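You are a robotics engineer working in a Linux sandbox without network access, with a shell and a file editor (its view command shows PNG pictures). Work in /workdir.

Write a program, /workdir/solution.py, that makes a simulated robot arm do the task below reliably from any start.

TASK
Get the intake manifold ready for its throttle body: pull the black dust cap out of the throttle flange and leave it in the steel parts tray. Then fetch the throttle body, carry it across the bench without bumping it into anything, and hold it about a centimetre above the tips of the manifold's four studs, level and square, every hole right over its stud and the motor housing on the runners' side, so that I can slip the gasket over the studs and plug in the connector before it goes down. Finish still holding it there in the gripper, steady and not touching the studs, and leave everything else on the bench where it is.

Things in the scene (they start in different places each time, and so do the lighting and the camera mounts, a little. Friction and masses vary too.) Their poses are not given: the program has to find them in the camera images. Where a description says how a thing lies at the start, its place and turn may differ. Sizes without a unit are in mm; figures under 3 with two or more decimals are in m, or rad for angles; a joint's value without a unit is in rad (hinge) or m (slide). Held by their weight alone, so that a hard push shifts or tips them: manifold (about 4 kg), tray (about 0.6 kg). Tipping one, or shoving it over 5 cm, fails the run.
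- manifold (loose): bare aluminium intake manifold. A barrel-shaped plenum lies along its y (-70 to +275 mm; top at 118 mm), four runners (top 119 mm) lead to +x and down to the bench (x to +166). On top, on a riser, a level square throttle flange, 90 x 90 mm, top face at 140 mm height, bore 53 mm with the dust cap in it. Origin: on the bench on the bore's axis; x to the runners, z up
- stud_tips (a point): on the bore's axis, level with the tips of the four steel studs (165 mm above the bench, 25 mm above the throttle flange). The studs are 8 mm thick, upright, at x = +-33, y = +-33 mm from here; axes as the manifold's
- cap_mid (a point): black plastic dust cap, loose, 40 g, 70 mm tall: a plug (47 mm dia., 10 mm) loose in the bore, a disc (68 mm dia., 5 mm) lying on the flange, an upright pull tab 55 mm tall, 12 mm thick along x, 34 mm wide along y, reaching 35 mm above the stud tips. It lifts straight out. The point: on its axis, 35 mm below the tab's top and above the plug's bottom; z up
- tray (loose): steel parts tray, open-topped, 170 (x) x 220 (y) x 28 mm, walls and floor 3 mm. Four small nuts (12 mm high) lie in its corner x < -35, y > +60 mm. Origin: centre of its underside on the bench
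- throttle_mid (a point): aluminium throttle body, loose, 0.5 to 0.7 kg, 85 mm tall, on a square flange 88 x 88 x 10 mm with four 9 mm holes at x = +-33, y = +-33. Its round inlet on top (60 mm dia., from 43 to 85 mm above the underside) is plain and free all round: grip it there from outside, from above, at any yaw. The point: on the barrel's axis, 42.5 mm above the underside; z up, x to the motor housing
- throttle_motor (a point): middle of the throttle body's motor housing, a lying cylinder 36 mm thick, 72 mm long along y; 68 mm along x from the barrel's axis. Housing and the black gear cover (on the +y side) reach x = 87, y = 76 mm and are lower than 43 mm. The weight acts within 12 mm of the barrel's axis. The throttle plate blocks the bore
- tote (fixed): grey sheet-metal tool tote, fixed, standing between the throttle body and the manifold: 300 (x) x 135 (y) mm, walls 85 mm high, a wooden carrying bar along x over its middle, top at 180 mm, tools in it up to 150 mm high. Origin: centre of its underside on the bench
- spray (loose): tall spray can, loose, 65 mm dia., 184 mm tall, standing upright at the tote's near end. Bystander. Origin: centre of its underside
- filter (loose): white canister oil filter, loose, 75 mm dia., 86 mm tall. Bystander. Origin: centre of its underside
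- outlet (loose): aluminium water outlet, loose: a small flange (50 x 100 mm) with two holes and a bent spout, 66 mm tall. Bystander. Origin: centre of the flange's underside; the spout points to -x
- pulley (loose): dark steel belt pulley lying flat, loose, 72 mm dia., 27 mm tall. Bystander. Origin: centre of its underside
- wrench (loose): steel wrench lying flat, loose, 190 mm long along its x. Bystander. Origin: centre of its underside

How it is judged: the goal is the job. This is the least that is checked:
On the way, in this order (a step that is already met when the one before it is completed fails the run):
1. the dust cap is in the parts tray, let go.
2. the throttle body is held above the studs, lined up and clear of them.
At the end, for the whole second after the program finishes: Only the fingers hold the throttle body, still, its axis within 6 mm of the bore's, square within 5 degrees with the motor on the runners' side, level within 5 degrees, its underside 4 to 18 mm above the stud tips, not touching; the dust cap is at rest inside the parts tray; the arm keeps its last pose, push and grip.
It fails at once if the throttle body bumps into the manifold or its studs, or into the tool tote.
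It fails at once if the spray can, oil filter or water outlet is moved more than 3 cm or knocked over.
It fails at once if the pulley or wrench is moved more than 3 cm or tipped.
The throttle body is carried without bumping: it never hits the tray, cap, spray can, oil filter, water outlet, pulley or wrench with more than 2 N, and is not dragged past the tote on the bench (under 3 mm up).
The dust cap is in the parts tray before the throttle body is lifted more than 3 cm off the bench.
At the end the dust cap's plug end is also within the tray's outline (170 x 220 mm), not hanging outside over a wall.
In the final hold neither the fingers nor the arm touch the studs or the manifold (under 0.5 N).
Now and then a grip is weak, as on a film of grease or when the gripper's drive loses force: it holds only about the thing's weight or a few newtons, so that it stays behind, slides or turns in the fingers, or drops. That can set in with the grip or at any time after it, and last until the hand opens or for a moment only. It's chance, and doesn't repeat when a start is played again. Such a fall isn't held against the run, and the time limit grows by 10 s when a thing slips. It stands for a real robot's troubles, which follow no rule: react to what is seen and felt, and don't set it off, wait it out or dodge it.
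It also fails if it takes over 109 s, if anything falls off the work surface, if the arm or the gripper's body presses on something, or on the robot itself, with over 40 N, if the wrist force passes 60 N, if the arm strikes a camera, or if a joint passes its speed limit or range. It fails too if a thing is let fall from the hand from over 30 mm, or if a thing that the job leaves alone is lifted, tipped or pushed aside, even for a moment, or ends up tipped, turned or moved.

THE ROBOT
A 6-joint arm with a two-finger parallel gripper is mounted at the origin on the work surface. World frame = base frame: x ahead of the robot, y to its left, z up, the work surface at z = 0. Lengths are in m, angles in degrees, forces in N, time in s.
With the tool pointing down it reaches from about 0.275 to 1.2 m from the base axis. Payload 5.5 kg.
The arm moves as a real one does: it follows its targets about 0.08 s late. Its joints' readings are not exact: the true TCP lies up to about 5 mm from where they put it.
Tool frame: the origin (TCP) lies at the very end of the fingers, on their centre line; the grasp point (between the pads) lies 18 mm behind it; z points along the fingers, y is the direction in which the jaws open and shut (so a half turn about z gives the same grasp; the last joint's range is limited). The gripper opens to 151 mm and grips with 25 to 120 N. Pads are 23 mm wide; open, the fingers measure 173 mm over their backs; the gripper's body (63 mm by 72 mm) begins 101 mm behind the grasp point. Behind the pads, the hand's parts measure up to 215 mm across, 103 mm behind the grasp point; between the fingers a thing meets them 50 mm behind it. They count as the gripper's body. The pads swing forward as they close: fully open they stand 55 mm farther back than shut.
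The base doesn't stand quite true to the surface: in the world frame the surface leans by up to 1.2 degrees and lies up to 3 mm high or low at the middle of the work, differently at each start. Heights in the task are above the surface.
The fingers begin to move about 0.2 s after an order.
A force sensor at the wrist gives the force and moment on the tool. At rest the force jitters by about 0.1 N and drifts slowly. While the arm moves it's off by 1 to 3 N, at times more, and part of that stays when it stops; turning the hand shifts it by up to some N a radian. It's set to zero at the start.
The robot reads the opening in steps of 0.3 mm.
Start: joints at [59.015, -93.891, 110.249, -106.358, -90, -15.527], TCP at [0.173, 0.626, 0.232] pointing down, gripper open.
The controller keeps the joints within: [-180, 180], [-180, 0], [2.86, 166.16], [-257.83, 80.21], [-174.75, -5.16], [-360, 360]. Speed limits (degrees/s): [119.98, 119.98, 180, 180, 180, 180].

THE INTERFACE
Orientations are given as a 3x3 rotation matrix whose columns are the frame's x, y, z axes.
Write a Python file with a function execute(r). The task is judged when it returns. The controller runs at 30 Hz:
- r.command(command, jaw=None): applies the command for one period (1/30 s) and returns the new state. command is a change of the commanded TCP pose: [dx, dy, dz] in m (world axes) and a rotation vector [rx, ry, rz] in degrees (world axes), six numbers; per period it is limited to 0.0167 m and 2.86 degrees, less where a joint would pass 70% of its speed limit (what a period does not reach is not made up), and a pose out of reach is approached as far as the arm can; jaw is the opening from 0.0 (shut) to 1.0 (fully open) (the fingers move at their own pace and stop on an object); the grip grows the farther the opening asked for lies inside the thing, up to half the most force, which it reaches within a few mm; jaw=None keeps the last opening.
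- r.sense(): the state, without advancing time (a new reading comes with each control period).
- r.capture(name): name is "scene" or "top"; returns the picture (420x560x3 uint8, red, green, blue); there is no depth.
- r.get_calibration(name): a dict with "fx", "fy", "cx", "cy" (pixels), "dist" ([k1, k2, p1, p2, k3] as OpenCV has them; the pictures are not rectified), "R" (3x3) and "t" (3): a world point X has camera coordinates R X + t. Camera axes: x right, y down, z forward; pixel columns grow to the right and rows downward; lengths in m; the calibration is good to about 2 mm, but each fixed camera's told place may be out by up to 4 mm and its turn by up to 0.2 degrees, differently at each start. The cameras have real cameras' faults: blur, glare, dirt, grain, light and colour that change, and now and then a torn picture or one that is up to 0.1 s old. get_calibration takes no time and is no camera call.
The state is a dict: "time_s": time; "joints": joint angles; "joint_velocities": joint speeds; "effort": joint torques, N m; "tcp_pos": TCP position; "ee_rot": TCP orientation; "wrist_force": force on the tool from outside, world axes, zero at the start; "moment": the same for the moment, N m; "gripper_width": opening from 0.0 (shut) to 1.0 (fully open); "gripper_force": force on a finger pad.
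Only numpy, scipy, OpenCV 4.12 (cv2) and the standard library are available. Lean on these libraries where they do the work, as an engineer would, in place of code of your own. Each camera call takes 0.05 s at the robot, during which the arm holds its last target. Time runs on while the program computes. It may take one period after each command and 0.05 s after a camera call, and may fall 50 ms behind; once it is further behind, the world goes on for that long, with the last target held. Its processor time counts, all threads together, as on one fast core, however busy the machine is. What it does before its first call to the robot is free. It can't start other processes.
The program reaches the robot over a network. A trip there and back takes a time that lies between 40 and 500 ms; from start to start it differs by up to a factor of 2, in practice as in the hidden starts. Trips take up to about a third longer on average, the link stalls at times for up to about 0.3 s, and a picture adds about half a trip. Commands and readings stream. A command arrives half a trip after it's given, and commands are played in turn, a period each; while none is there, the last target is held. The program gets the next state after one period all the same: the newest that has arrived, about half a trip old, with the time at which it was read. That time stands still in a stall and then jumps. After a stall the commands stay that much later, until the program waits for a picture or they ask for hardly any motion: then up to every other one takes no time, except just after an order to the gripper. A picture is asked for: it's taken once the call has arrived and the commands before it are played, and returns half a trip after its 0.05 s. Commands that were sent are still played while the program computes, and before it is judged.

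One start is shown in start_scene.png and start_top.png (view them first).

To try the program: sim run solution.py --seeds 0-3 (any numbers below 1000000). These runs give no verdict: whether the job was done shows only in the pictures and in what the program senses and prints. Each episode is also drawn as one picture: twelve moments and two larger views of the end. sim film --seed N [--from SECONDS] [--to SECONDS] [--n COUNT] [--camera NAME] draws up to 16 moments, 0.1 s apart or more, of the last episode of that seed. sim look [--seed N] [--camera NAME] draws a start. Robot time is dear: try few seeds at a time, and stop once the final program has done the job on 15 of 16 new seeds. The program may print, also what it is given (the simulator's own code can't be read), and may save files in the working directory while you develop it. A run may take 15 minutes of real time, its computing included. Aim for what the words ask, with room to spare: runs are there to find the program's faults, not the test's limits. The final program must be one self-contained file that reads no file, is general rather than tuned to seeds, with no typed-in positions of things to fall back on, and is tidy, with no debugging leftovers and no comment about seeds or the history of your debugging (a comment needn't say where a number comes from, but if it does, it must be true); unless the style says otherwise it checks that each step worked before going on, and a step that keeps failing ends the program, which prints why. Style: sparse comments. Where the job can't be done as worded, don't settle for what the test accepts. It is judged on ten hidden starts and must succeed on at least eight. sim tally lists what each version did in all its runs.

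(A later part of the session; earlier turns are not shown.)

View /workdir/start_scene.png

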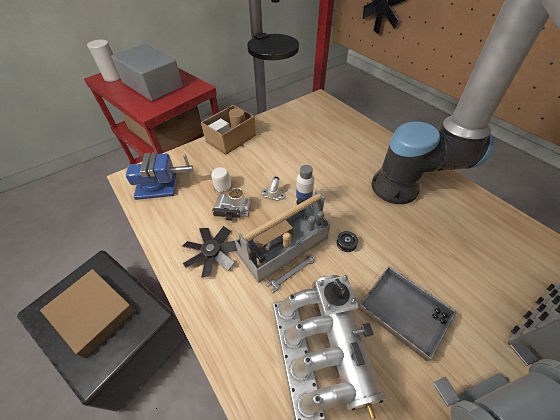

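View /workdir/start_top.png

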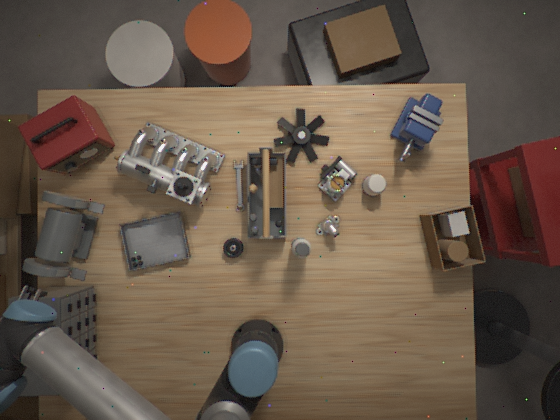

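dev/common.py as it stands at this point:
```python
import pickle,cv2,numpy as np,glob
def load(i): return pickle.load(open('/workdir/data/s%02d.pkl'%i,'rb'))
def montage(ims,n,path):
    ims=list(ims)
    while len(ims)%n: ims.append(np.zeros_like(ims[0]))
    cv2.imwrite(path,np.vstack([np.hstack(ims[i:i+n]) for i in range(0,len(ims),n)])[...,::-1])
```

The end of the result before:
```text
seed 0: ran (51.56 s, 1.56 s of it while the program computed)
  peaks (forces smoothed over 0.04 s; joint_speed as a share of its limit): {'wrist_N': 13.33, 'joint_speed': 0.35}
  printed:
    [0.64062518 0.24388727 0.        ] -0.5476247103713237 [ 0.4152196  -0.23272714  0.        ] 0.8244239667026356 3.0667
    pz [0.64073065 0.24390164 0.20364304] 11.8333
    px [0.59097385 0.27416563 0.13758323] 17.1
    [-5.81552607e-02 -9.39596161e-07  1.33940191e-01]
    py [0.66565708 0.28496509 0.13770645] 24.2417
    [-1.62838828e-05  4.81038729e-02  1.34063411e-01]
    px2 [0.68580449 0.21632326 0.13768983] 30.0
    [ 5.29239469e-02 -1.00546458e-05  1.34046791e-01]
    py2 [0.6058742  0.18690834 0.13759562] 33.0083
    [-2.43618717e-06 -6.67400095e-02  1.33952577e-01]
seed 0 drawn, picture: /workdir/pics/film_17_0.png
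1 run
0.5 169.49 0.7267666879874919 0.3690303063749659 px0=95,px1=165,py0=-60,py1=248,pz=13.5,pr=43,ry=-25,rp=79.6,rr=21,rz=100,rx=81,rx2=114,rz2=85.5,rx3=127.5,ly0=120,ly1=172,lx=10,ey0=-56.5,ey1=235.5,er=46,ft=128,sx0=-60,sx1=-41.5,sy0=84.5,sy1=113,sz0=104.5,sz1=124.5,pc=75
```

```bash
cd /workdir; python3 - <<'E'
import sys; sys.path.insert(0,'dev')
from common import *
np.set_printoptions(precision=2,suppress=True,linewidth=200)
d=pickle.load(open('data/e0.pkl','rb'));L=d['log']
for tag in('pz','px','py'):
    I=[i for i,l in enumerate(L) if l['tag']==tag];print(tag)
    for i in I[:20:4]+I[20:-30:8]+I[-30:]+list(range(I[-1]+1,I[-1]+10)):
        l=L[i];print('%.3f'%l['time_s'],l['cmd']*1e3,(l['tcp_pos']-l['cmd'])*1e3,l['wrist_force'],l['moment']*10)
print([ (round(l['time_s'],2),round(l['gripper_width']*151,1),round(l['tcp_pos'][2],4),round(l['gripper_force'],1)) for l in L if l['tag']=='jaw'][::3])
for l in L[::25]: print('%.1f'%l['time_s'],l['tag'],l['wrist_force'],l['moment']*10,(l['tcp_pos']-l['cmd'])*1e3)
montage([p[2] for p in d['pics']]+[p[1] for p in d['pics'][:4]],4,'/tmp/a.png')
E
```

View /tmp/a.png

View /workdir/pics/film_17_0.png

```text
pz
9.108 [640.63 243.89 213.  ] [ 0.01  0.   13.47] [-0.18 -0.2  -0.72] [0.05 0.04 0.02]
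9.233 [640.63 243.89 213.  ] [-0.32 -0.04  1.62] [ 0.03  0.05 -1.64] [0.04 0.14 0.02]
9.375 [640.63 243.89 213.  ] [-0.14 -0.02 -0.19] [0.46 0.09 0.17] [ 0.09  0.02 -0.01]
9.450 [640.63 243.89 213.  ] [-0.03 -0.   -0.06] [0.32 0.05 0.07] [ 0.17  0.09 -0.07]
9.642 [640.63 243.89 213.  ] [-0. -0. -0.] [ 0.43 -0.09  0.05] [ 0.1   0.09 -0.03]
9.775 [640.63 243.89 213.  ] [0. 0. 0.] [ 0.18 -0.06  0.22] [ 0.01  0.13 -0.06]
10.042 [640.63 243.89 211.41] [0.03 0.   1.36] [0.11 0.09 0.15] [0.14 0.04 0.04]
10.308 [640.63 243.89 209.92] [-0.   0.   1.3] [ 0.34 -0.2  -0.01] [ 0.07 -0.03 -0.03]
10.575 [640.63 243.89 208.39] [-0.    0.    1.31] [0.14 0.01 0.21] [ 0.14  0.07 -0.  ]
10.842 [640.63 243.89 206.91] [-0.    0.    1.27] [0.31 0.01 0.12] [0.15 0.11 0.  ]
10.875 [640.63 243.89 206.71] [-0.    0.    1.29] [0.27 0.05 0.27] [0.11 0.06 0.03]
10.908 [640.63 243.89 206.51] [0.   0.   1.31] [0.56 0.03 0.21] [0.09 0.1  0.01]
10.942 [640.63 243.89 206.31] [0.   0.   1.31] [ 0.35 -0.05  0.07] [ 0.09  0.08 -0.06]
10.975 [640.63 243.89 206.12] [-0.    0.    1.31] [ 0.3  -0.12  0.14] [0.06 0.16 0.04]
11.008 [640.63 243.89 205.94] [-0.   -0.    1.32] [0.32 0.07 0.04] [ 0.09  0.12 -0.05]
11.042 [640.63 243.89 205.75] [-0.   -0.    1.31] [0.27 0.04 0.12] [ 0.05  0.09 -0.03]
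11.067 [640.63 243.89 205.56] [-0.    0.    1.36] [ 0.35  0.14 -0.03] [ 0.09  0.1  -0.  ]
11.108 [640.63 243.89 205.42] [-0.    0.    1.25] [ 0.1  -0.04 -0.06] [ 0.09  0.01 -0.06]
11.142 [640.63 243.89 205.22] [-0.    0.    1.26] [-0.08 -0.11  0.1 ] [0.13 0.08 0.03]
11.175 [640.63 243.89 205.02] [-0.   -0.    1.27] [-0.05 -0.05 -0.18] [0.05 0.15 0.03]
11.208 [640.63 243.89 204.82] [-0.    0.    1.27] [ 0.13  0.17 -0.17] [ 0.1   0.14 -0.05]
11.242 [640.63 243.89 204.62] [-0.    0.    1.29] [ 0.2   0.07 -0.19] [0.03 0.08 0.01]
11.275 [640.63 243.89 204.42] [-0.   0.   1.3] [-0.12 -0.02 -0.09] [0.05 0.14 0.01]
11.308 [640.63 243.89 204.22] [-0.    0.    1.33] [-0.   -0.08 -0.16] [ 0.04  0.18 -0.02]
11.333 [640.63 243.89 204.05] [-0.    0.    1.37] [-0.03 -0.06 -0.13] [0.1  0.16 0.03]
11.375 [640.63 243.89 203.91] [0.   0.   1.27] [ 0.01 -0.25 -0.17] [ 0.1   0.19 -0.01]
11.408 [640.63 243.89 203.71] [0.   0.   1.28] [ 0.21 -0.24 -0.17] [ 0.07  0.1  -0.07]
11.442 [640.63 243.89 203.51] [ 0.   -0.    1.27] [ 0.11 -0.15 -0.3 ] [-0.    0.15 -0.05]
11.475 [640.63 243.89 203.31] [0.   0.   1.28] [ 0.19 -0.02 -0.45] [ 0.07  0.03 -0.02]
11.508 [640.63 243.89 203.11] [-0.    0.    1.28] [ 0.15  0.02 -0.32] [ 0.11  0.08 -0.04]
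11.542 [640.63 243.89 202.91] [-0.    0.    1.29] [ 0.15 -0.05 -0.27] [ 0.05  0.06 -0.03]
11.575 [640.63 243.89 202.71] [-0.01 -0.    1.32] [ 0.14  0.03 -0.05] [0.09 0.09 0.02]
11.608 [640.63 243.89 202.53] [-0.    0.    1.33] [ 0.01 -0.01 -0.04] [ 0.09  0.11 -0.01]
11.642 [640.63 243.89 202.36] [0.   0.   1.32] [-0.97 -0.18  3.89] [-0.06  3.89 -0.  ]
11.675 [640.63 243.89 202.18] [0.11 0.01 1.46] [-1.   -0.42  4.93] [-0.45  4.6   0.04]
11.708 [640.63 243.89 202.56] [0.21 0.03 1.04] [-1.35 -0.25  6.95] [-0.74  6.29 -0.03]
11.742 [640.63 243.89 203.56] [0.31 0.04 0.01] [-1.61 -0.46  8.62] [-1.06  7.88 -0.03]
11.767 [640.63 243.89 204.8 ] [ 0.39  0.05 -1.25] [-1.99 -0.55  9.96] [-1.25  9.07 -0.07]
11.800 [640.63 243.89 205.8 ] [ 0.49  0.06 -2.29] [-2.12 -0.37 11.79] [-1.55 10.38 -0.08]
11.833 [640.63 243.89 206.18] [ 0.59  0.07 -2.7 ] [-2.64 -0.55 13.12] [-1.73 11.76 -0.06]
11.875 [640.63 243.89 206.65] [ 0.68  0.08 -3.17] [-2.53 -0.57 13.08] [-1.65 11.57 -0.13]
11.908 [640.63 243.89 208.01] [ 0.64  0.08 -4.4 ] [-0.12  0.15  6.74] [ 1.19  2.04 -0.15]
11.942 [640.63 243.89 210.03] [ 0.42  0.06 -6.2 ] [ 0.62  0.13 -0.57] [-0.01 -0.18 -0.02]
11.975 [640.63 243.89 212.41] [ 0.11  0.02 -8.16] [ 0.3 -0.3 -0.9] [ 0.02  0.38 -0.01]
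12.008 [640.63 243.89 214.8 ] [-0.01 -0.   -9.83] [ 0.23 -0.32 -0.4 ] [ 0.02  0.23 -0.05]
12.042 [640.63 243.89 216.82] [  0.02   0.   -11.14] [ 0.24 -0.11  0.02] [ 0.12  0.05 -0.06]
12.067 [640.63 243.89 218.17] [  0.03   0.01 -12.  ] [ 0.6  -0.17 -0.45] [ 0.06 -0.14  0.01]
12.108 [640.63 243.89 218.64] [ -0.07  -0.01 -11.41] [ 0.4  -0.09 -0.95] [0.12 0.06 0.01]
12.142 [640.18 244.16 218.64] [  0.28  -0.29 -10.03] [ 0.47 -0.08 -1.27] [0.05 0.13 0.02]
px
14.033 [581.72 279.81 137.64] [-0.11 -0.02  4.82] [ 0.03  0.33 -0.23] [ 0.13  0.04 -0.01]
14.175 [581.72 279.81 137.64] [-0.13 -0.03  0.5 ] [ 0.13  0.28 -0.32] [ 0.11  0.06 -0.  ]
14.308 [581.72 279.81 137.64] [-0.06 -0.01 -0.06] [0.23 0.05 0.12] [ 0.18  0.03 -0.01]
14.442 [581.72 279.81 137.64] [-0.   -0.   -0.01] [0.25 0.06 0.11] [ 0.05 -0.01  0.05]
14.567 [581.72 279.81 137.64] [-0.  0. -0.] [ 0.24 -0.01  0.3 ] [ 0.11  0.04 -0.04]
14.708 [581.72 279.81 137.64] [-0. -0. -0.] [ 0.27 -0.01  0.13] [ 0.07  0.1  -0.04]
14.975 [583.08 278.98 137.64] [-1.13  0.66  0.  ] [0.05 0.17 0.08] [ 0.18  0.2  -0.02]
15.242 [584.35 278.21 137.64] [-1.09  0.66  0.  ] [0.27 0.11 0.11] [ 0.02  0.12 -0.03]
15.508 [585.62 277.43 137.64] [-1.07  0.65  0.  ] [ 0.03 -0.17 -0.05] [0.05 0.13 0.06]
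15.775 [586.94 276.63 137.64] [-1.12  0.68  0.  ] [ 0.28  0.09 -0.24] [ 0.08  0.02 -0.04]
16.042 [588.22 275.85 137.64] [-1.1   0.67  0.  ] [ 0.29 -0.05  0.04] [ 0.11  0.03 -0.05]
16.142 [588.7  275.55 137.64] [-1.12  0.68 -0.  ] [ 0.3   0.24 -0.04] [ 0.19  0.08 -0.06]
16.175 [588.87 275.45 137.64] [-1.12  0.68  0.  ] [0.1  0.15 0.07] [ 0.11  0.13 -0.03]
16.208 [589.03 275.35 137.64] [-1.12  0.68  0.  ] [ 0.1   0.02 -0.15] [ 0.1   0.13 -0.04]
16.242 [589.19 275.25 137.64] [-1.11  0.68  0.  ] [0.15 0.02 0.03] [ 0.16  0.09 -0.04]
16.275 [589.36 275.15 137.64] [-1.12  0.68  0.  ] [0.23 0.06 0.08] [ 0.13  0.09 -0.05]
16.308 [589.53 275.05 137.64] [-1.12  0.68  0.  ] [ 0.09 -0.13  0.1 ] [ 0.09  0.15 -0.04]
16.342 [589.69 274.95 137.64] [-1.12  0.68 -0.  ] [ 0.18 -0.02 -0.03] [ 0.15  0.18 -0.02]
16.375 [589.85 274.85 137.64] [-1.12  0.68  0.  ] [-0.1  -0.08 -0.08] [0.12 0.15 0.  ]
16.400 [590.01 274.75 137.64] [-1.16  0.71  0.  ] [-0.16 -0.05  0.04] [ 0.14  0.13 -0.06]
16.400 [590.13 274.68 137.64] [-1.28  0.78  0.  ] [-0.16 -0.05  0.04] [ 0.14  0.13 -0.06]
16.400 [590.13 274.68 137.64] [-1.28  0.78  0.  ] [-0.16 -0.05  0.04] [ 0.14  0.13 -0.06]
16.508 [590.13 274.68 137.64] [-0.75  0.45  0.  ] [ 0.21  0.25 -0.06] [ 0.12  0.   -0.02]
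16.542 [590.3  274.58 137.64] [-0.77  0.47  0.  ] [ 0.25 -0.   -0.06] [-0.02 -0.13 -0.1 ]
16.575 [590.47 274.47 137.64] [-0.84  0.51  0.  ] [ 0.18  0.14 -0.06] [ 0.08  0.07 -0.02]
16.600 [590.65 274.37 137.64] [-0.94  0.57 -0.  ] [0.11 0.15 0.15] [0.28 0.22 0.01]
16.642 [590.82 274.26 137.64] [-0.91  0.55 -0.  ] [0.29 0.22 0.02] [ 0.06 -0.16 -0.  ]
16.675 [590.99 274.16 137.64] [-0.95  0.58  0.  ] [0.27 0.18 0.1 ] [ 0.01 -0.04  0.  ]
16.708 [591.16 274.05 137.64] [-1.03  0.63  0.  ] [0.2  0.36 0.06] [0.18 0.16 0.03]
16.742 [591.33 273.95 137.64] [-1.09  0.66 -0.  ] [ 0.12  0.18 -0.05] [ 0.17  0.21 -0.04]
16.775 [591.5  273.85 137.64] [-1.11  0.67 -0.  ] [ 0.08  0.22 -0.03] [ 0.11  0.17 -0.  ]
16.808 [591.67 273.74 137.64] [-1.12  0.68  0.  ] [ 0.05  0.35 -0.12] [ 0.12  0.03 -0.05]
16.833 [591.83 273.64 137.64] [-1.16  0.71  0.  ] [-0.14  0.42 -0.15] [0.93 1.61 0.08]
16.875 [591.95 273.57 137.64] [-1.14  0.69 -0.03] [-1.5   1.22  0.85] [4.11 6.99 0.2 ]
16.908 [592.09 273.48 137.64] [-1.19  0.72 -0.05] [-2.52  1.44  1.73] [ 5.66 11.48  0.23]
16.933 [592.19 273.43 137.64] [-1.21  0.74 -0.06] [-3.62  1.81  2.57] [ 7.32 15.72  0.25]
16.967 [591.86 273.63 137.64] [-0.81  0.5  -0.08] [-5.53  2.31  3.7 ] [ 9.49 21.89  0.43]
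17.008 [591.01 274.15 137.64] [ 0.12 -0.07 -0.09] [-7.18  3.02  5.27] [12.02 29.19  0.43]
17.033 [589.95 274.79 137.64] [ 1.22 -0.74 -0.09] [-8.33  3.37  6.23] [13.35 33.26  0.51]
17.075 [589.1  275.31 137.64] [ 2.14 -1.3  -0.1 ] [-9.91  4.15  7.17] [15.44 39.23  0.45]
17.100 [588.77 275.51 137.64] [ 2.5  -1.52 -0.11] [-10.47   4.4    7.92] [16.35 42.11  0.44]
17.133 [588.77 275.51 137.64] [ 2.52 -1.53 -0.11] [-10.17   3.8    7.96] [14.87 41.03  0.42]
17.167 [588.77 275.51 137.64] [ 2.37 -1.39 -0.09] [-7.7   2.95  6.29] [11.93 31.51  0.35]
17.208 [588.77 275.51 137.64] [ 2.   -1.17 -0.04] [-1.04  0.53  1.26] [2.71 6.42 0.17]
17.233 [588.77 275.51 137.64] [ 1.66 -0.96 -0.  ] [ 0.62 -0.48  0.2 ] [-0.4  -0.52  0.01]
17.275 [588.77 275.51 137.64] [ 0.88 -0.51  0.02] [ 0.14  0.12 -0.08] [0.29 0.46 0.05]
17.308 [588.77 275.51 137.64] [ 0.39 -0.22  0.01] [-0.41  0.21 -0.16] [0.47 0.82 0.  ]
17.342 [588.77 275.51 137.64] [ 0.13 -0.07  0.01] [ 0.09  0.03 -0.11] [0.25 0.58 0.02]
17.375 [588.77 275.51 137.64] [ 0.02 -0.01  0.01] [ 0.24 -0.12 -0.13] [ 0.15  0.29 -0.01]
17.408 [588.77 275.51 137.64] [-0.01  0.01  0.01] [ 0.44 -0.07 -0.2 ] [ 0.02  0.13 -0.02]
py
19.575 [676.55 302.8  137.64] [-12.49   7.65   0.02] [ 1.3  -0.49  0.11] [-0.63 -1.26 -0.06]
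19.708 [676.55 302.8  137.64] [-1.48  0.9  -0.03] [ 1.25 -0.85  0.21] [-1.3  -2.06 -0.06]
19.842 [676.55 302.8  137.64] [ 0.06 -0.08 -0.05] [0.34 0.15 0.04] [ 0.05 -0.02  0.03]
19.975 [676.55 302.8  137.64] [ 0.02 -0.02 -0.01] [ 0.2  -0.07  0.06] [ 0.13  0.12 -0.  ]
20.108 [676.55 302.8  137.64] [ 0.   -0.01 -0.  ] [ 0.34 -0.01  0.12] [ 0.1   0.2  -0.02]
20.233 [676.55 302.8  137.64] [-0. -0. -0.] [0.33 0.05 0.05] [0.15 0.05 0.03]
20.500 [675.72 301.43 137.64] [ 0.7   1.14 -0.  ] [0.37 0.1  0.03] [0.19 0.02 0.02]
20.775 [674.9  300.1  137.64] [0.68 1.12 0.  ] [0.24 0.1  0.06] [0.19 0.03 0.01]
21.042 [674.08 298.75 137.64] [0.68 1.11 0.  ] [0.16 0.11 0.07] [ 0.1   0.05 -0.05]
21.308 [673.28 297.44 137.64] [ 0.65  1.07 -0.  ] [ 0.07  0.23 -0.12] [ 0.25  0.13 -0.08]
21.575 [672.46 296.08 137.64] [0.68 1.11 0.  ] [ 0.37  0.45 -0.03] [ 0.17  0.04 -0.1 ]
21.842 [671.66 294.77 137.64] [ 0.65  1.07 -0.  ] [0.59 0.4  0.07] [ 0.31  0.04 -0.09]
22.108 [670.84 293.44 137.64] [0.66 1.09 0.  ] [0.4  0.22 0.03] [ 0.15  0.05 -0.04]
22.367 [670.02 292.09 137.64] [0.7  1.15 0.  ] [0.34 0.66 0.12] [0.2  0.08 0.02]
22.642 [669.21 290.76 137.64] [0.68 1.11 0.  ] [ 0.21  0.16 -0.  ] [ 0.14 -0.02 -0.14]
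22.900 [668.39 289.41 137.64] [0.7  1.16 0.  ] [0.37 0.37 0.03] [0.22 0.04 0.01]
23.167 [667.59 288.1  137.64] [ 0.7   1.15 -0.  ] [ 0.32  0.18 -0.02] [0.06 0.01 0.05]
23.275 [667.3  287.63 137.64] [ 0.66  1.08 -0.  ] [ 0.21  0.3  -0.09] [ 0.13  0.1  -0.01]
23.308 [667.2  287.46 137.64] [0.66 1.09 0.  ] [0.19 0.34 0.02] [ 0.15  0.03 -0.08]
23.342 [667.09 287.29 137.64] [ 0.66  1.08 -0.  ] [ 0.42  0.2  -0.  ] [ 0.16  0.01 -0.01]
23.367 [666.99 287.12 137.64] [ 0.68  1.13 -0.  ] [0.4  0.27 0.22] [ 0.06  0.11 -0.02]
23.408 [666.9  286.97 137.64] [ 0.66  1.09 -0.  ] [0.2  0.22 0.11] [ 0.17  0.02 -0.05]
23.442 [666.79 286.8  137.64] [ 0.66  1.09 -0.  ] [ 0.19  0.44 -0.06] [ 0.18 -0.01 -0.03]
23.475 [666.69 286.63 137.64] [ 0.67  1.1  -0.  ] [0.32 0.04 0.02] [0.15 0.05 0.01]
23.508 [666.58 286.45 137.64] [ 0.67  1.1  -0.  ] [0.3  0.38 0.08] [ 0.09  0.01 -0.07]
23.533 [666.48 286.28 137.64] [ 0.69  1.14 -0.  ] [ 0.27  0.44 -0.03] [0.16 0.01 0.01]
23.575 [666.4  286.15 137.64] [ 0.65  1.07 -0.  ] [0.41 0.18 0.07] [ 0.07  0.01 -0.02]
23.608 [666.29 285.98 137.64] [ 0.65  1.08 -0.  ] [ 0.39  0.14 -0.1 ] [ 0.1   0.01 -0.01]
23.642 [666.19 285.81 137.64] [ 0.66  1.08 -0.  ] [ 0.22  0.06 -0.02] [ 0.09  0.08 -0.06]
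23.675 [666.08 285.63 137.64] [ 0.66  1.09 -0.  ] [-0.02 -0.04  0.13] [0.12 0.05 0.03]
23.708 [665.98 285.46 137.64] [ 0.66  1.09 -0.  ] [0.09 0.01 0.01] [0.08 0.09 0.04]
23.742 [665.88 285.29 137.64] [ 0.66  1.1  -0.  ] [ 0.32  0.07 -0.02] [ 0.06  0.05 -0.05]
23.767 [665.77 285.12 137.64] [ 0.69  1.15 -0.  ] [0.23 0.12 0.13] [ 0.12  0.11 -0.03]
23.808 [665.69 284.99 137.64] [ 0.65  1.08 -0.  ] [0.31 0.11 0.02] [ 0.12  0.05 -0.05]
23.842 [665.59 284.82 137.64] [ 0.66  1.09 -0.  ] [0.42 0.04 0.1 ] [0.04 0.04 0.02]
23.867 [665.48 284.65 137.64] [ 0.68  1.13 -0.  ] [ 0.17  0.18 -0.05] [ 0.08  0.06 -0.04]
23.908 [665.39 284.49 137.64] [0.65 1.07 0.  ] [ 0.48 -0.05  0.04] [ 0.05  0.02 -0.09]
23.942 [665.29 284.32 137.64] [ 0.65  1.07 -0.  ] [0.61 0.16 0.12] [0.17 0.11 0.03]
23.967 [665.18 284.15 137.64] [ 0.68  1.12 -0.  ] [ 0.27  0.11 -0.16] [-0.04  0.02 -0.03]
24.000 [665.08 283.99 137.64] [ 0.68  1.13 -0.  ] [ 0.45  0.57 -0.28] [ 2.66 -1.54  0.06]
24.042 [664.99 283.83 137.64] [0.72 1.18 0.04] [ 1.73  2.69 -1.17] [10.18 -6.04  0.24]
24.075 [664.93 283.74 137.64] [0.73 1.23 0.06] [ 3.11  4.2  -2.53] [ 15.86 -10.57   0.21]
24.108 [665.13 284.06 137.64] [0.49 0.85 0.08] [ 4.04  5.46 -2.96] [ 20.91 -14.36   0.33]
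24.142 [665.65 284.92 137.64] [-0.07 -0.05  0.09] [ 4.88  6.55 -3.84] [ 26.01 -18.14   0.28]
24.175 [666.29 285.97 137.64] [-0.76 -1.17  0.11] [ 5.74  7.78 -4.62] [ 30.36 -21.57   0.36]
24.200 [666.81 286.82 137.64] [-1.33 -2.08  0.12] [ 5.9   7.53 -4.67] [ 29.85 -21.61   0.33]
24.242 [667.01 287.15 137.64] [-1.63 -2.57  0.11] [ 5.83  7.02 -4.46] [ 28.59 -20.84   0.4 ]
24.275 [667.24 287.53 137.64] [-1.91 -3.    0.1 ] [ 5.1   6.25 -4.19] [ 25.75 -18.97   0.38]
24.308 [667.92 288.64 137.64] [-2.53 -3.91  0.08] [ 2.42  2.93 -2.22] [13.05 -8.69  0.32]
24.342 [668.98 290.38 137.64] [-3.39 -5.36  0.03] [ 0.02 -0.93  0.1 ] [-1.1   0.66 -0.03]
24.375 [670.31 292.56 137.64] [-4.33 -6.98 -0.01] [ 0.2  -0.02 -0.09] [-0.3   0.14 -0.04]
24.408 [671.78 294.97 137.64] [-5.36 -8.72 -0.01] [0.38 0.34 0.11] [ 0.51 -0.22 -0.04]
24.433 [673.25 297.39 137.64] [ -6.55 -10.7    0.  ] [ 0.46 -0.03  0.23] [ 0.38 -0.18 -0.02]
24.475 [674.58 299.57 137.64] [ -7.43 -12.16  -0.  ] [-0.36 -0.56  0.11] [-0.74  0.5  -0.06]
24.508 [675.64 301.3  137.64] [ -7.93 -12.96  -0.01] [-0.46 -1.01  0.24] [-1.14  0.85  0.01]
24.542 [676.32 302.41 137.64] [ -7.76 -12.69  -0.  ] [-0.32 -0.67  0.34] [-1.14  0.83  0.02]
[(44.37, 60.4, np.float64(0.45), 0.0), (44.46, 60.4, np.float64(0.45), 0.0), (44.57, 60.4, np.float64(0.45), 0.0), (44.67, 60.4, np.float64(0.45), 0.0), (44.77, 47.5, np.float64(0.45), 0.0), (44.87, 31.4, np.float64(0.45), 0.0), (44.97, 15.3, np.float64(0.45), 0.0), (45.07, 0.5, np.float64(0.45), 0.0), (45.17, 0.0, np.float64(0.45), 0.0), (45.27, -0.0, np.float64(0.45), 0.0), (45.35, -0.0, np.float64(0.45), 0.0), (45.47, 0.0, np.float64(0.45), 0.0), (45.57, -0.0, np.float64(0.45), 0.0), (45.67, -0.0, np.float64(0.45), 0.0), (45.76, 0.0, np.float64(0.45), 0.0), (45.87, -0.0, np.float64(0.45), 0.0), (45.97, 0.0, np.float64(0.45), 0.0), (46.07, 0.0, np.float64(0.45), 0.0), (46.17, -0.0, np.float64(0.45), 0.0), (46.27, -0.0, np.float64(0.45), 0.0), (46.37, -0.0, np.float64(0.45), 0.0), (46.47, -0.0,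 np.float64(0.45), 0.0), (46.57, 0.0, np.float64(0.45), 0.0), (46.67, -0.0, np.float64(0.45), 0.0), (47.28, -0.0, np.float64(0.45), 0.0), (47.38, 0.0, np.float64(0.45), 0.0), (47.49, 0.0, np.float64(0.45), 0.0), (47.59, 0.0, np.float64(0.45), 0.0), (47.69, 13.0, np.float64(0.45), 0.0), (47.79, 29.0, np.float64(0.45), 0.0), (47.88, 43.6, np.float64(0.45), 0.0), (47.99, 60.9, np.float64(0.45), 0.0), (48.08, 75.7, np.float64(0.45), 0.0), (48.18, 91.8, np.float64(0.45), 0.0), (48.28, 107.9, np.float64(0.45), 0.0), (48.39, 125.0, np.float64(0.45), 0.0), (48.49, 139.3, np.float64(0.45), 0.0), (48.59, 149.9, np.float64(0.45), 0.0), (48.69, 150.9, np.float64(0.45), 0.0), (48.79, 150.9, np.float64(0.45), 0.0), (48.89, 150.9, np.float64(0.45), 0.0), (48.99, 150.9, np.float64(0.45), 0.0), (49.08, 150.9, np.float64(0.45), 0.0), (49.19, 150.9, np.float64(0.45), 0.0), (49.29, 150.9, np.float64(0.45), 0.0), (49.39, 150.9, np.float64(0.45), 0.0), (49.48, 150.9, np.float64(0.45), 0.0), (49.59, 150.9, np.float64(0.45), 0.0)]
3.1 go [ 0.15  0.24 -0.  ] [ 0.   -0.01 -0.07] [ 0.    0.   -0.51]
3.9 go [-0.38  0.49  0.95] [ 0.08  0.08 -0.01] [-1.22  1.44 -2.78]
4.8 go [-0.68 -0.18 -0.06] [ 0.42  0.38 -0.03] [-26.06  21.37   4.03]
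5.6 go [-0.01  0.61  0.23] [ 0.12  0.21 -0.05] [-39.59  32.53   6.14]
6.4 go [-0.3  -0.05 -0.38] [-0.04 -0.14  0.03] [-36.86  30.28   5.68]
7.3 go [ 0.08  0.29 -0.24] [-0.21 -0.33 -0.01] [-16.05  13.15   2.45]
8.6 go [ 0.27  0.14 -0.07] [ 0.09  0.01 -0.04] [-0.   -0.    2.03]
9.4 pz [0.32 0.05 0.07] [ 0.17  0.09 -0.07] [-0.03 -0.   -0.06]
10.3 pz [ 0.34 -0.2  -0.01] [ 0.07 -0.03 -0.03] [-0.   0.   1.3]
11.1 pz [-0.08 -0.11  0.1 ] [0.13 0.08 0.03] [-0.    0.    1.26]
12.0 go [ 0.3 -0.3 -0.9] [ 0.02  0.38 -0.01] [ 0.11  0.02 -8.16]
12.8 go [-1.04  1.   -0.07] [ 1.34  2.02 -0.04] [ 7.64 -4.59  1.26]
13.6 go [ 0.   -0.1  -0.32] [-0.06  0.04 -0.04] [ 0.02  0.01 21.02]
14.5 px [0.24 0.   0.16] [0.06 0.13 0.05] [-0.  0. -0.]
15.3 px [ 0.01 -0.02  0.07] [-0.    0.05  0.01] [-1.11  0.68  0.  ]
16.1 px [ 0.3   0.24 -0.04] [ 0.19  0.08 -0.06] [-1.12  0.68 -0.  ]
17.0 px [-5.53  2.31  3.7 ] [ 9.49 21.89  0.43] [-0.81  0.5  -0.08]
18.3 go [ 0.85 -0.66  0.17] [-0.58 -0.92 -0.06] [ 6.68 -4.69 -0.  ]
19.2 go [-0.99  1.29  0.12] [ 1.77  1.83 -0.04] [-21.85  13.24  -0.06]
20.0 py [ 0.06  0.1  -0.01] [0.09 0.13 0.01] [ 0.01 -0.02 -0.01]
20.8 py [0.41 0.03 0.14] [0.12 0.   0.02] [ 0.67  1.11 -0.  ]
21.7 py [ 0.29  0.24 -0.22] [ 0.2   0.03 -0.  ] [0.68 1.11 0.  ]
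22.5 py [0.32 0.44 0.11] [0.18 0.06 0.03] [0.65 1.07 0.  ]
23.3 py [ 0.42  0.2  -0.  ] [ 0.16  0.01 -0.01] [ 0.66  1.08 -0.  ]
24.2 py [ 5.74  7.78 -4.62] [ 30.36 -21.57   0.36] [-0.76 -1.17  0.11]
25.0 go [-0.86 -0.16  0.01] [ 0.88  1.16 -0.02] [-31.54  19.33   0.06]
25.8 px2 [-0.24 -1.01  0.24] [-1.55  0.98  0.02] [5.71 9.33 0.01]
26.7 px2 [0.47 0.11 0.26] [-0.02 -0.14 -0.06] [ 0.98 -0.58 -0.  ]
27.5 px2 [0.71 0.34 0.26] [ 0.17 -0.03 -0.02] [ 1.1  -0.67 -0.01]
28.3 px2 [0.18 0.22 0.16] [ 0.14  0.08 -0.07] [ 1.12 -0.68  0.  ]
29.2 px2 [ 0.42 -0.11  0.07] [ 0.13  0.06 -0.05] [ 1.08 -0.66 -0.  ]
30.0 px2 [ 7.07 -3.12 -5.04] [-13.05 -26.96   0.09] [-2.65  1.56  0.07]
30.8 go [1.04 1.12 0.03] [ 1.53 -0.85 -0.05] [26.67 43.72 -0.07]
31.7 py2 [-0.09  0.78  0.11] [ 1.05  1.63 -0.02] [12.19 -7.41 -0.  ]
32.5 py2 [0.46 0.15 0.01] [ 0.05  0.08 -0.05] [-0.69 -1.12 -0.  ]
33.3 go [ 0.66 -0.04 -0.78] [ 0.11 -0.05  0.02] [ -0.18  -0.04 -23.61]
34.2 go [-0.03 -0.49  1.07] [ 0.13  0.03 -0.04] [  0.27   0.01 -14.52]
35.6 go [ 0.25 -0.94 -0.43] [-0.59  0.79 -0.03] [-18.29 -15.64 -35.38]
36.4 go [0.54 0.41 0.85] [ 0.79 -0.8   0.03] [-0.34 -0.43 -0.83]
37.2 go [ 0.1   0.1  -0.05] [0.1  0.16 0.05] [-0.01  0.   -0.  ]
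38.6 go [-0.1   0.11 -0.31] [ 0.06  0.1  -0.02] [-0.01  0.   -0.  ]
39.4 go [-0.79 -0.07  0.36] [ 0.08  0.35 -0.01] [-0.01  0.   -0.  ]
40.3 go [-1.32 -0.2   0.1 ] [-0.06  0.54 -0.  ] [-0.01  0.   -0.01]
41.6 go [-1.11 -0.03 -0.17] [0.02 0.53 0.  ] [-0.01 -0.   -0.  ]
42.5 go [-0.49 -0.23 -0.37] [ 0.05  0.19 -0.1 ] [-0.01  0.   -0.  ]
43.3 go [ 0.6  -0.31  0.41] [ 0.09  0.05 -0.07] [-0.01 -0.   -0.  ]
44.8 jaw [ 0.31  0.15 -0.08] [ 0.07  0.02 -0.02] [-0.01  0.   -0.  ]
45.6 jaw [ 0.46  0.21 -0.  ] [ 0.03  0.09 -0.02] [-0.01  0.   -0.  ]
46.4 jaw [ 0.34  0.1  -0.04] [ 0.07 -0.03 -0.02] [-0.01 -0.   -0.  ]
47.8 jaw [ 0.22  0.04 -0.02] [0.04 0.15 0.01] [-0.01  0.   -0.  ]
48.6 jaw [ 0.28 -0.04  0.19] [0.05 0.07 0.  ] [0.   0.   0.01]
49.5 jaw [ 0.4   0.02 -0.08] [ 0.1   0.02 -0.09] [-0.01  0.   -0.  ]
```

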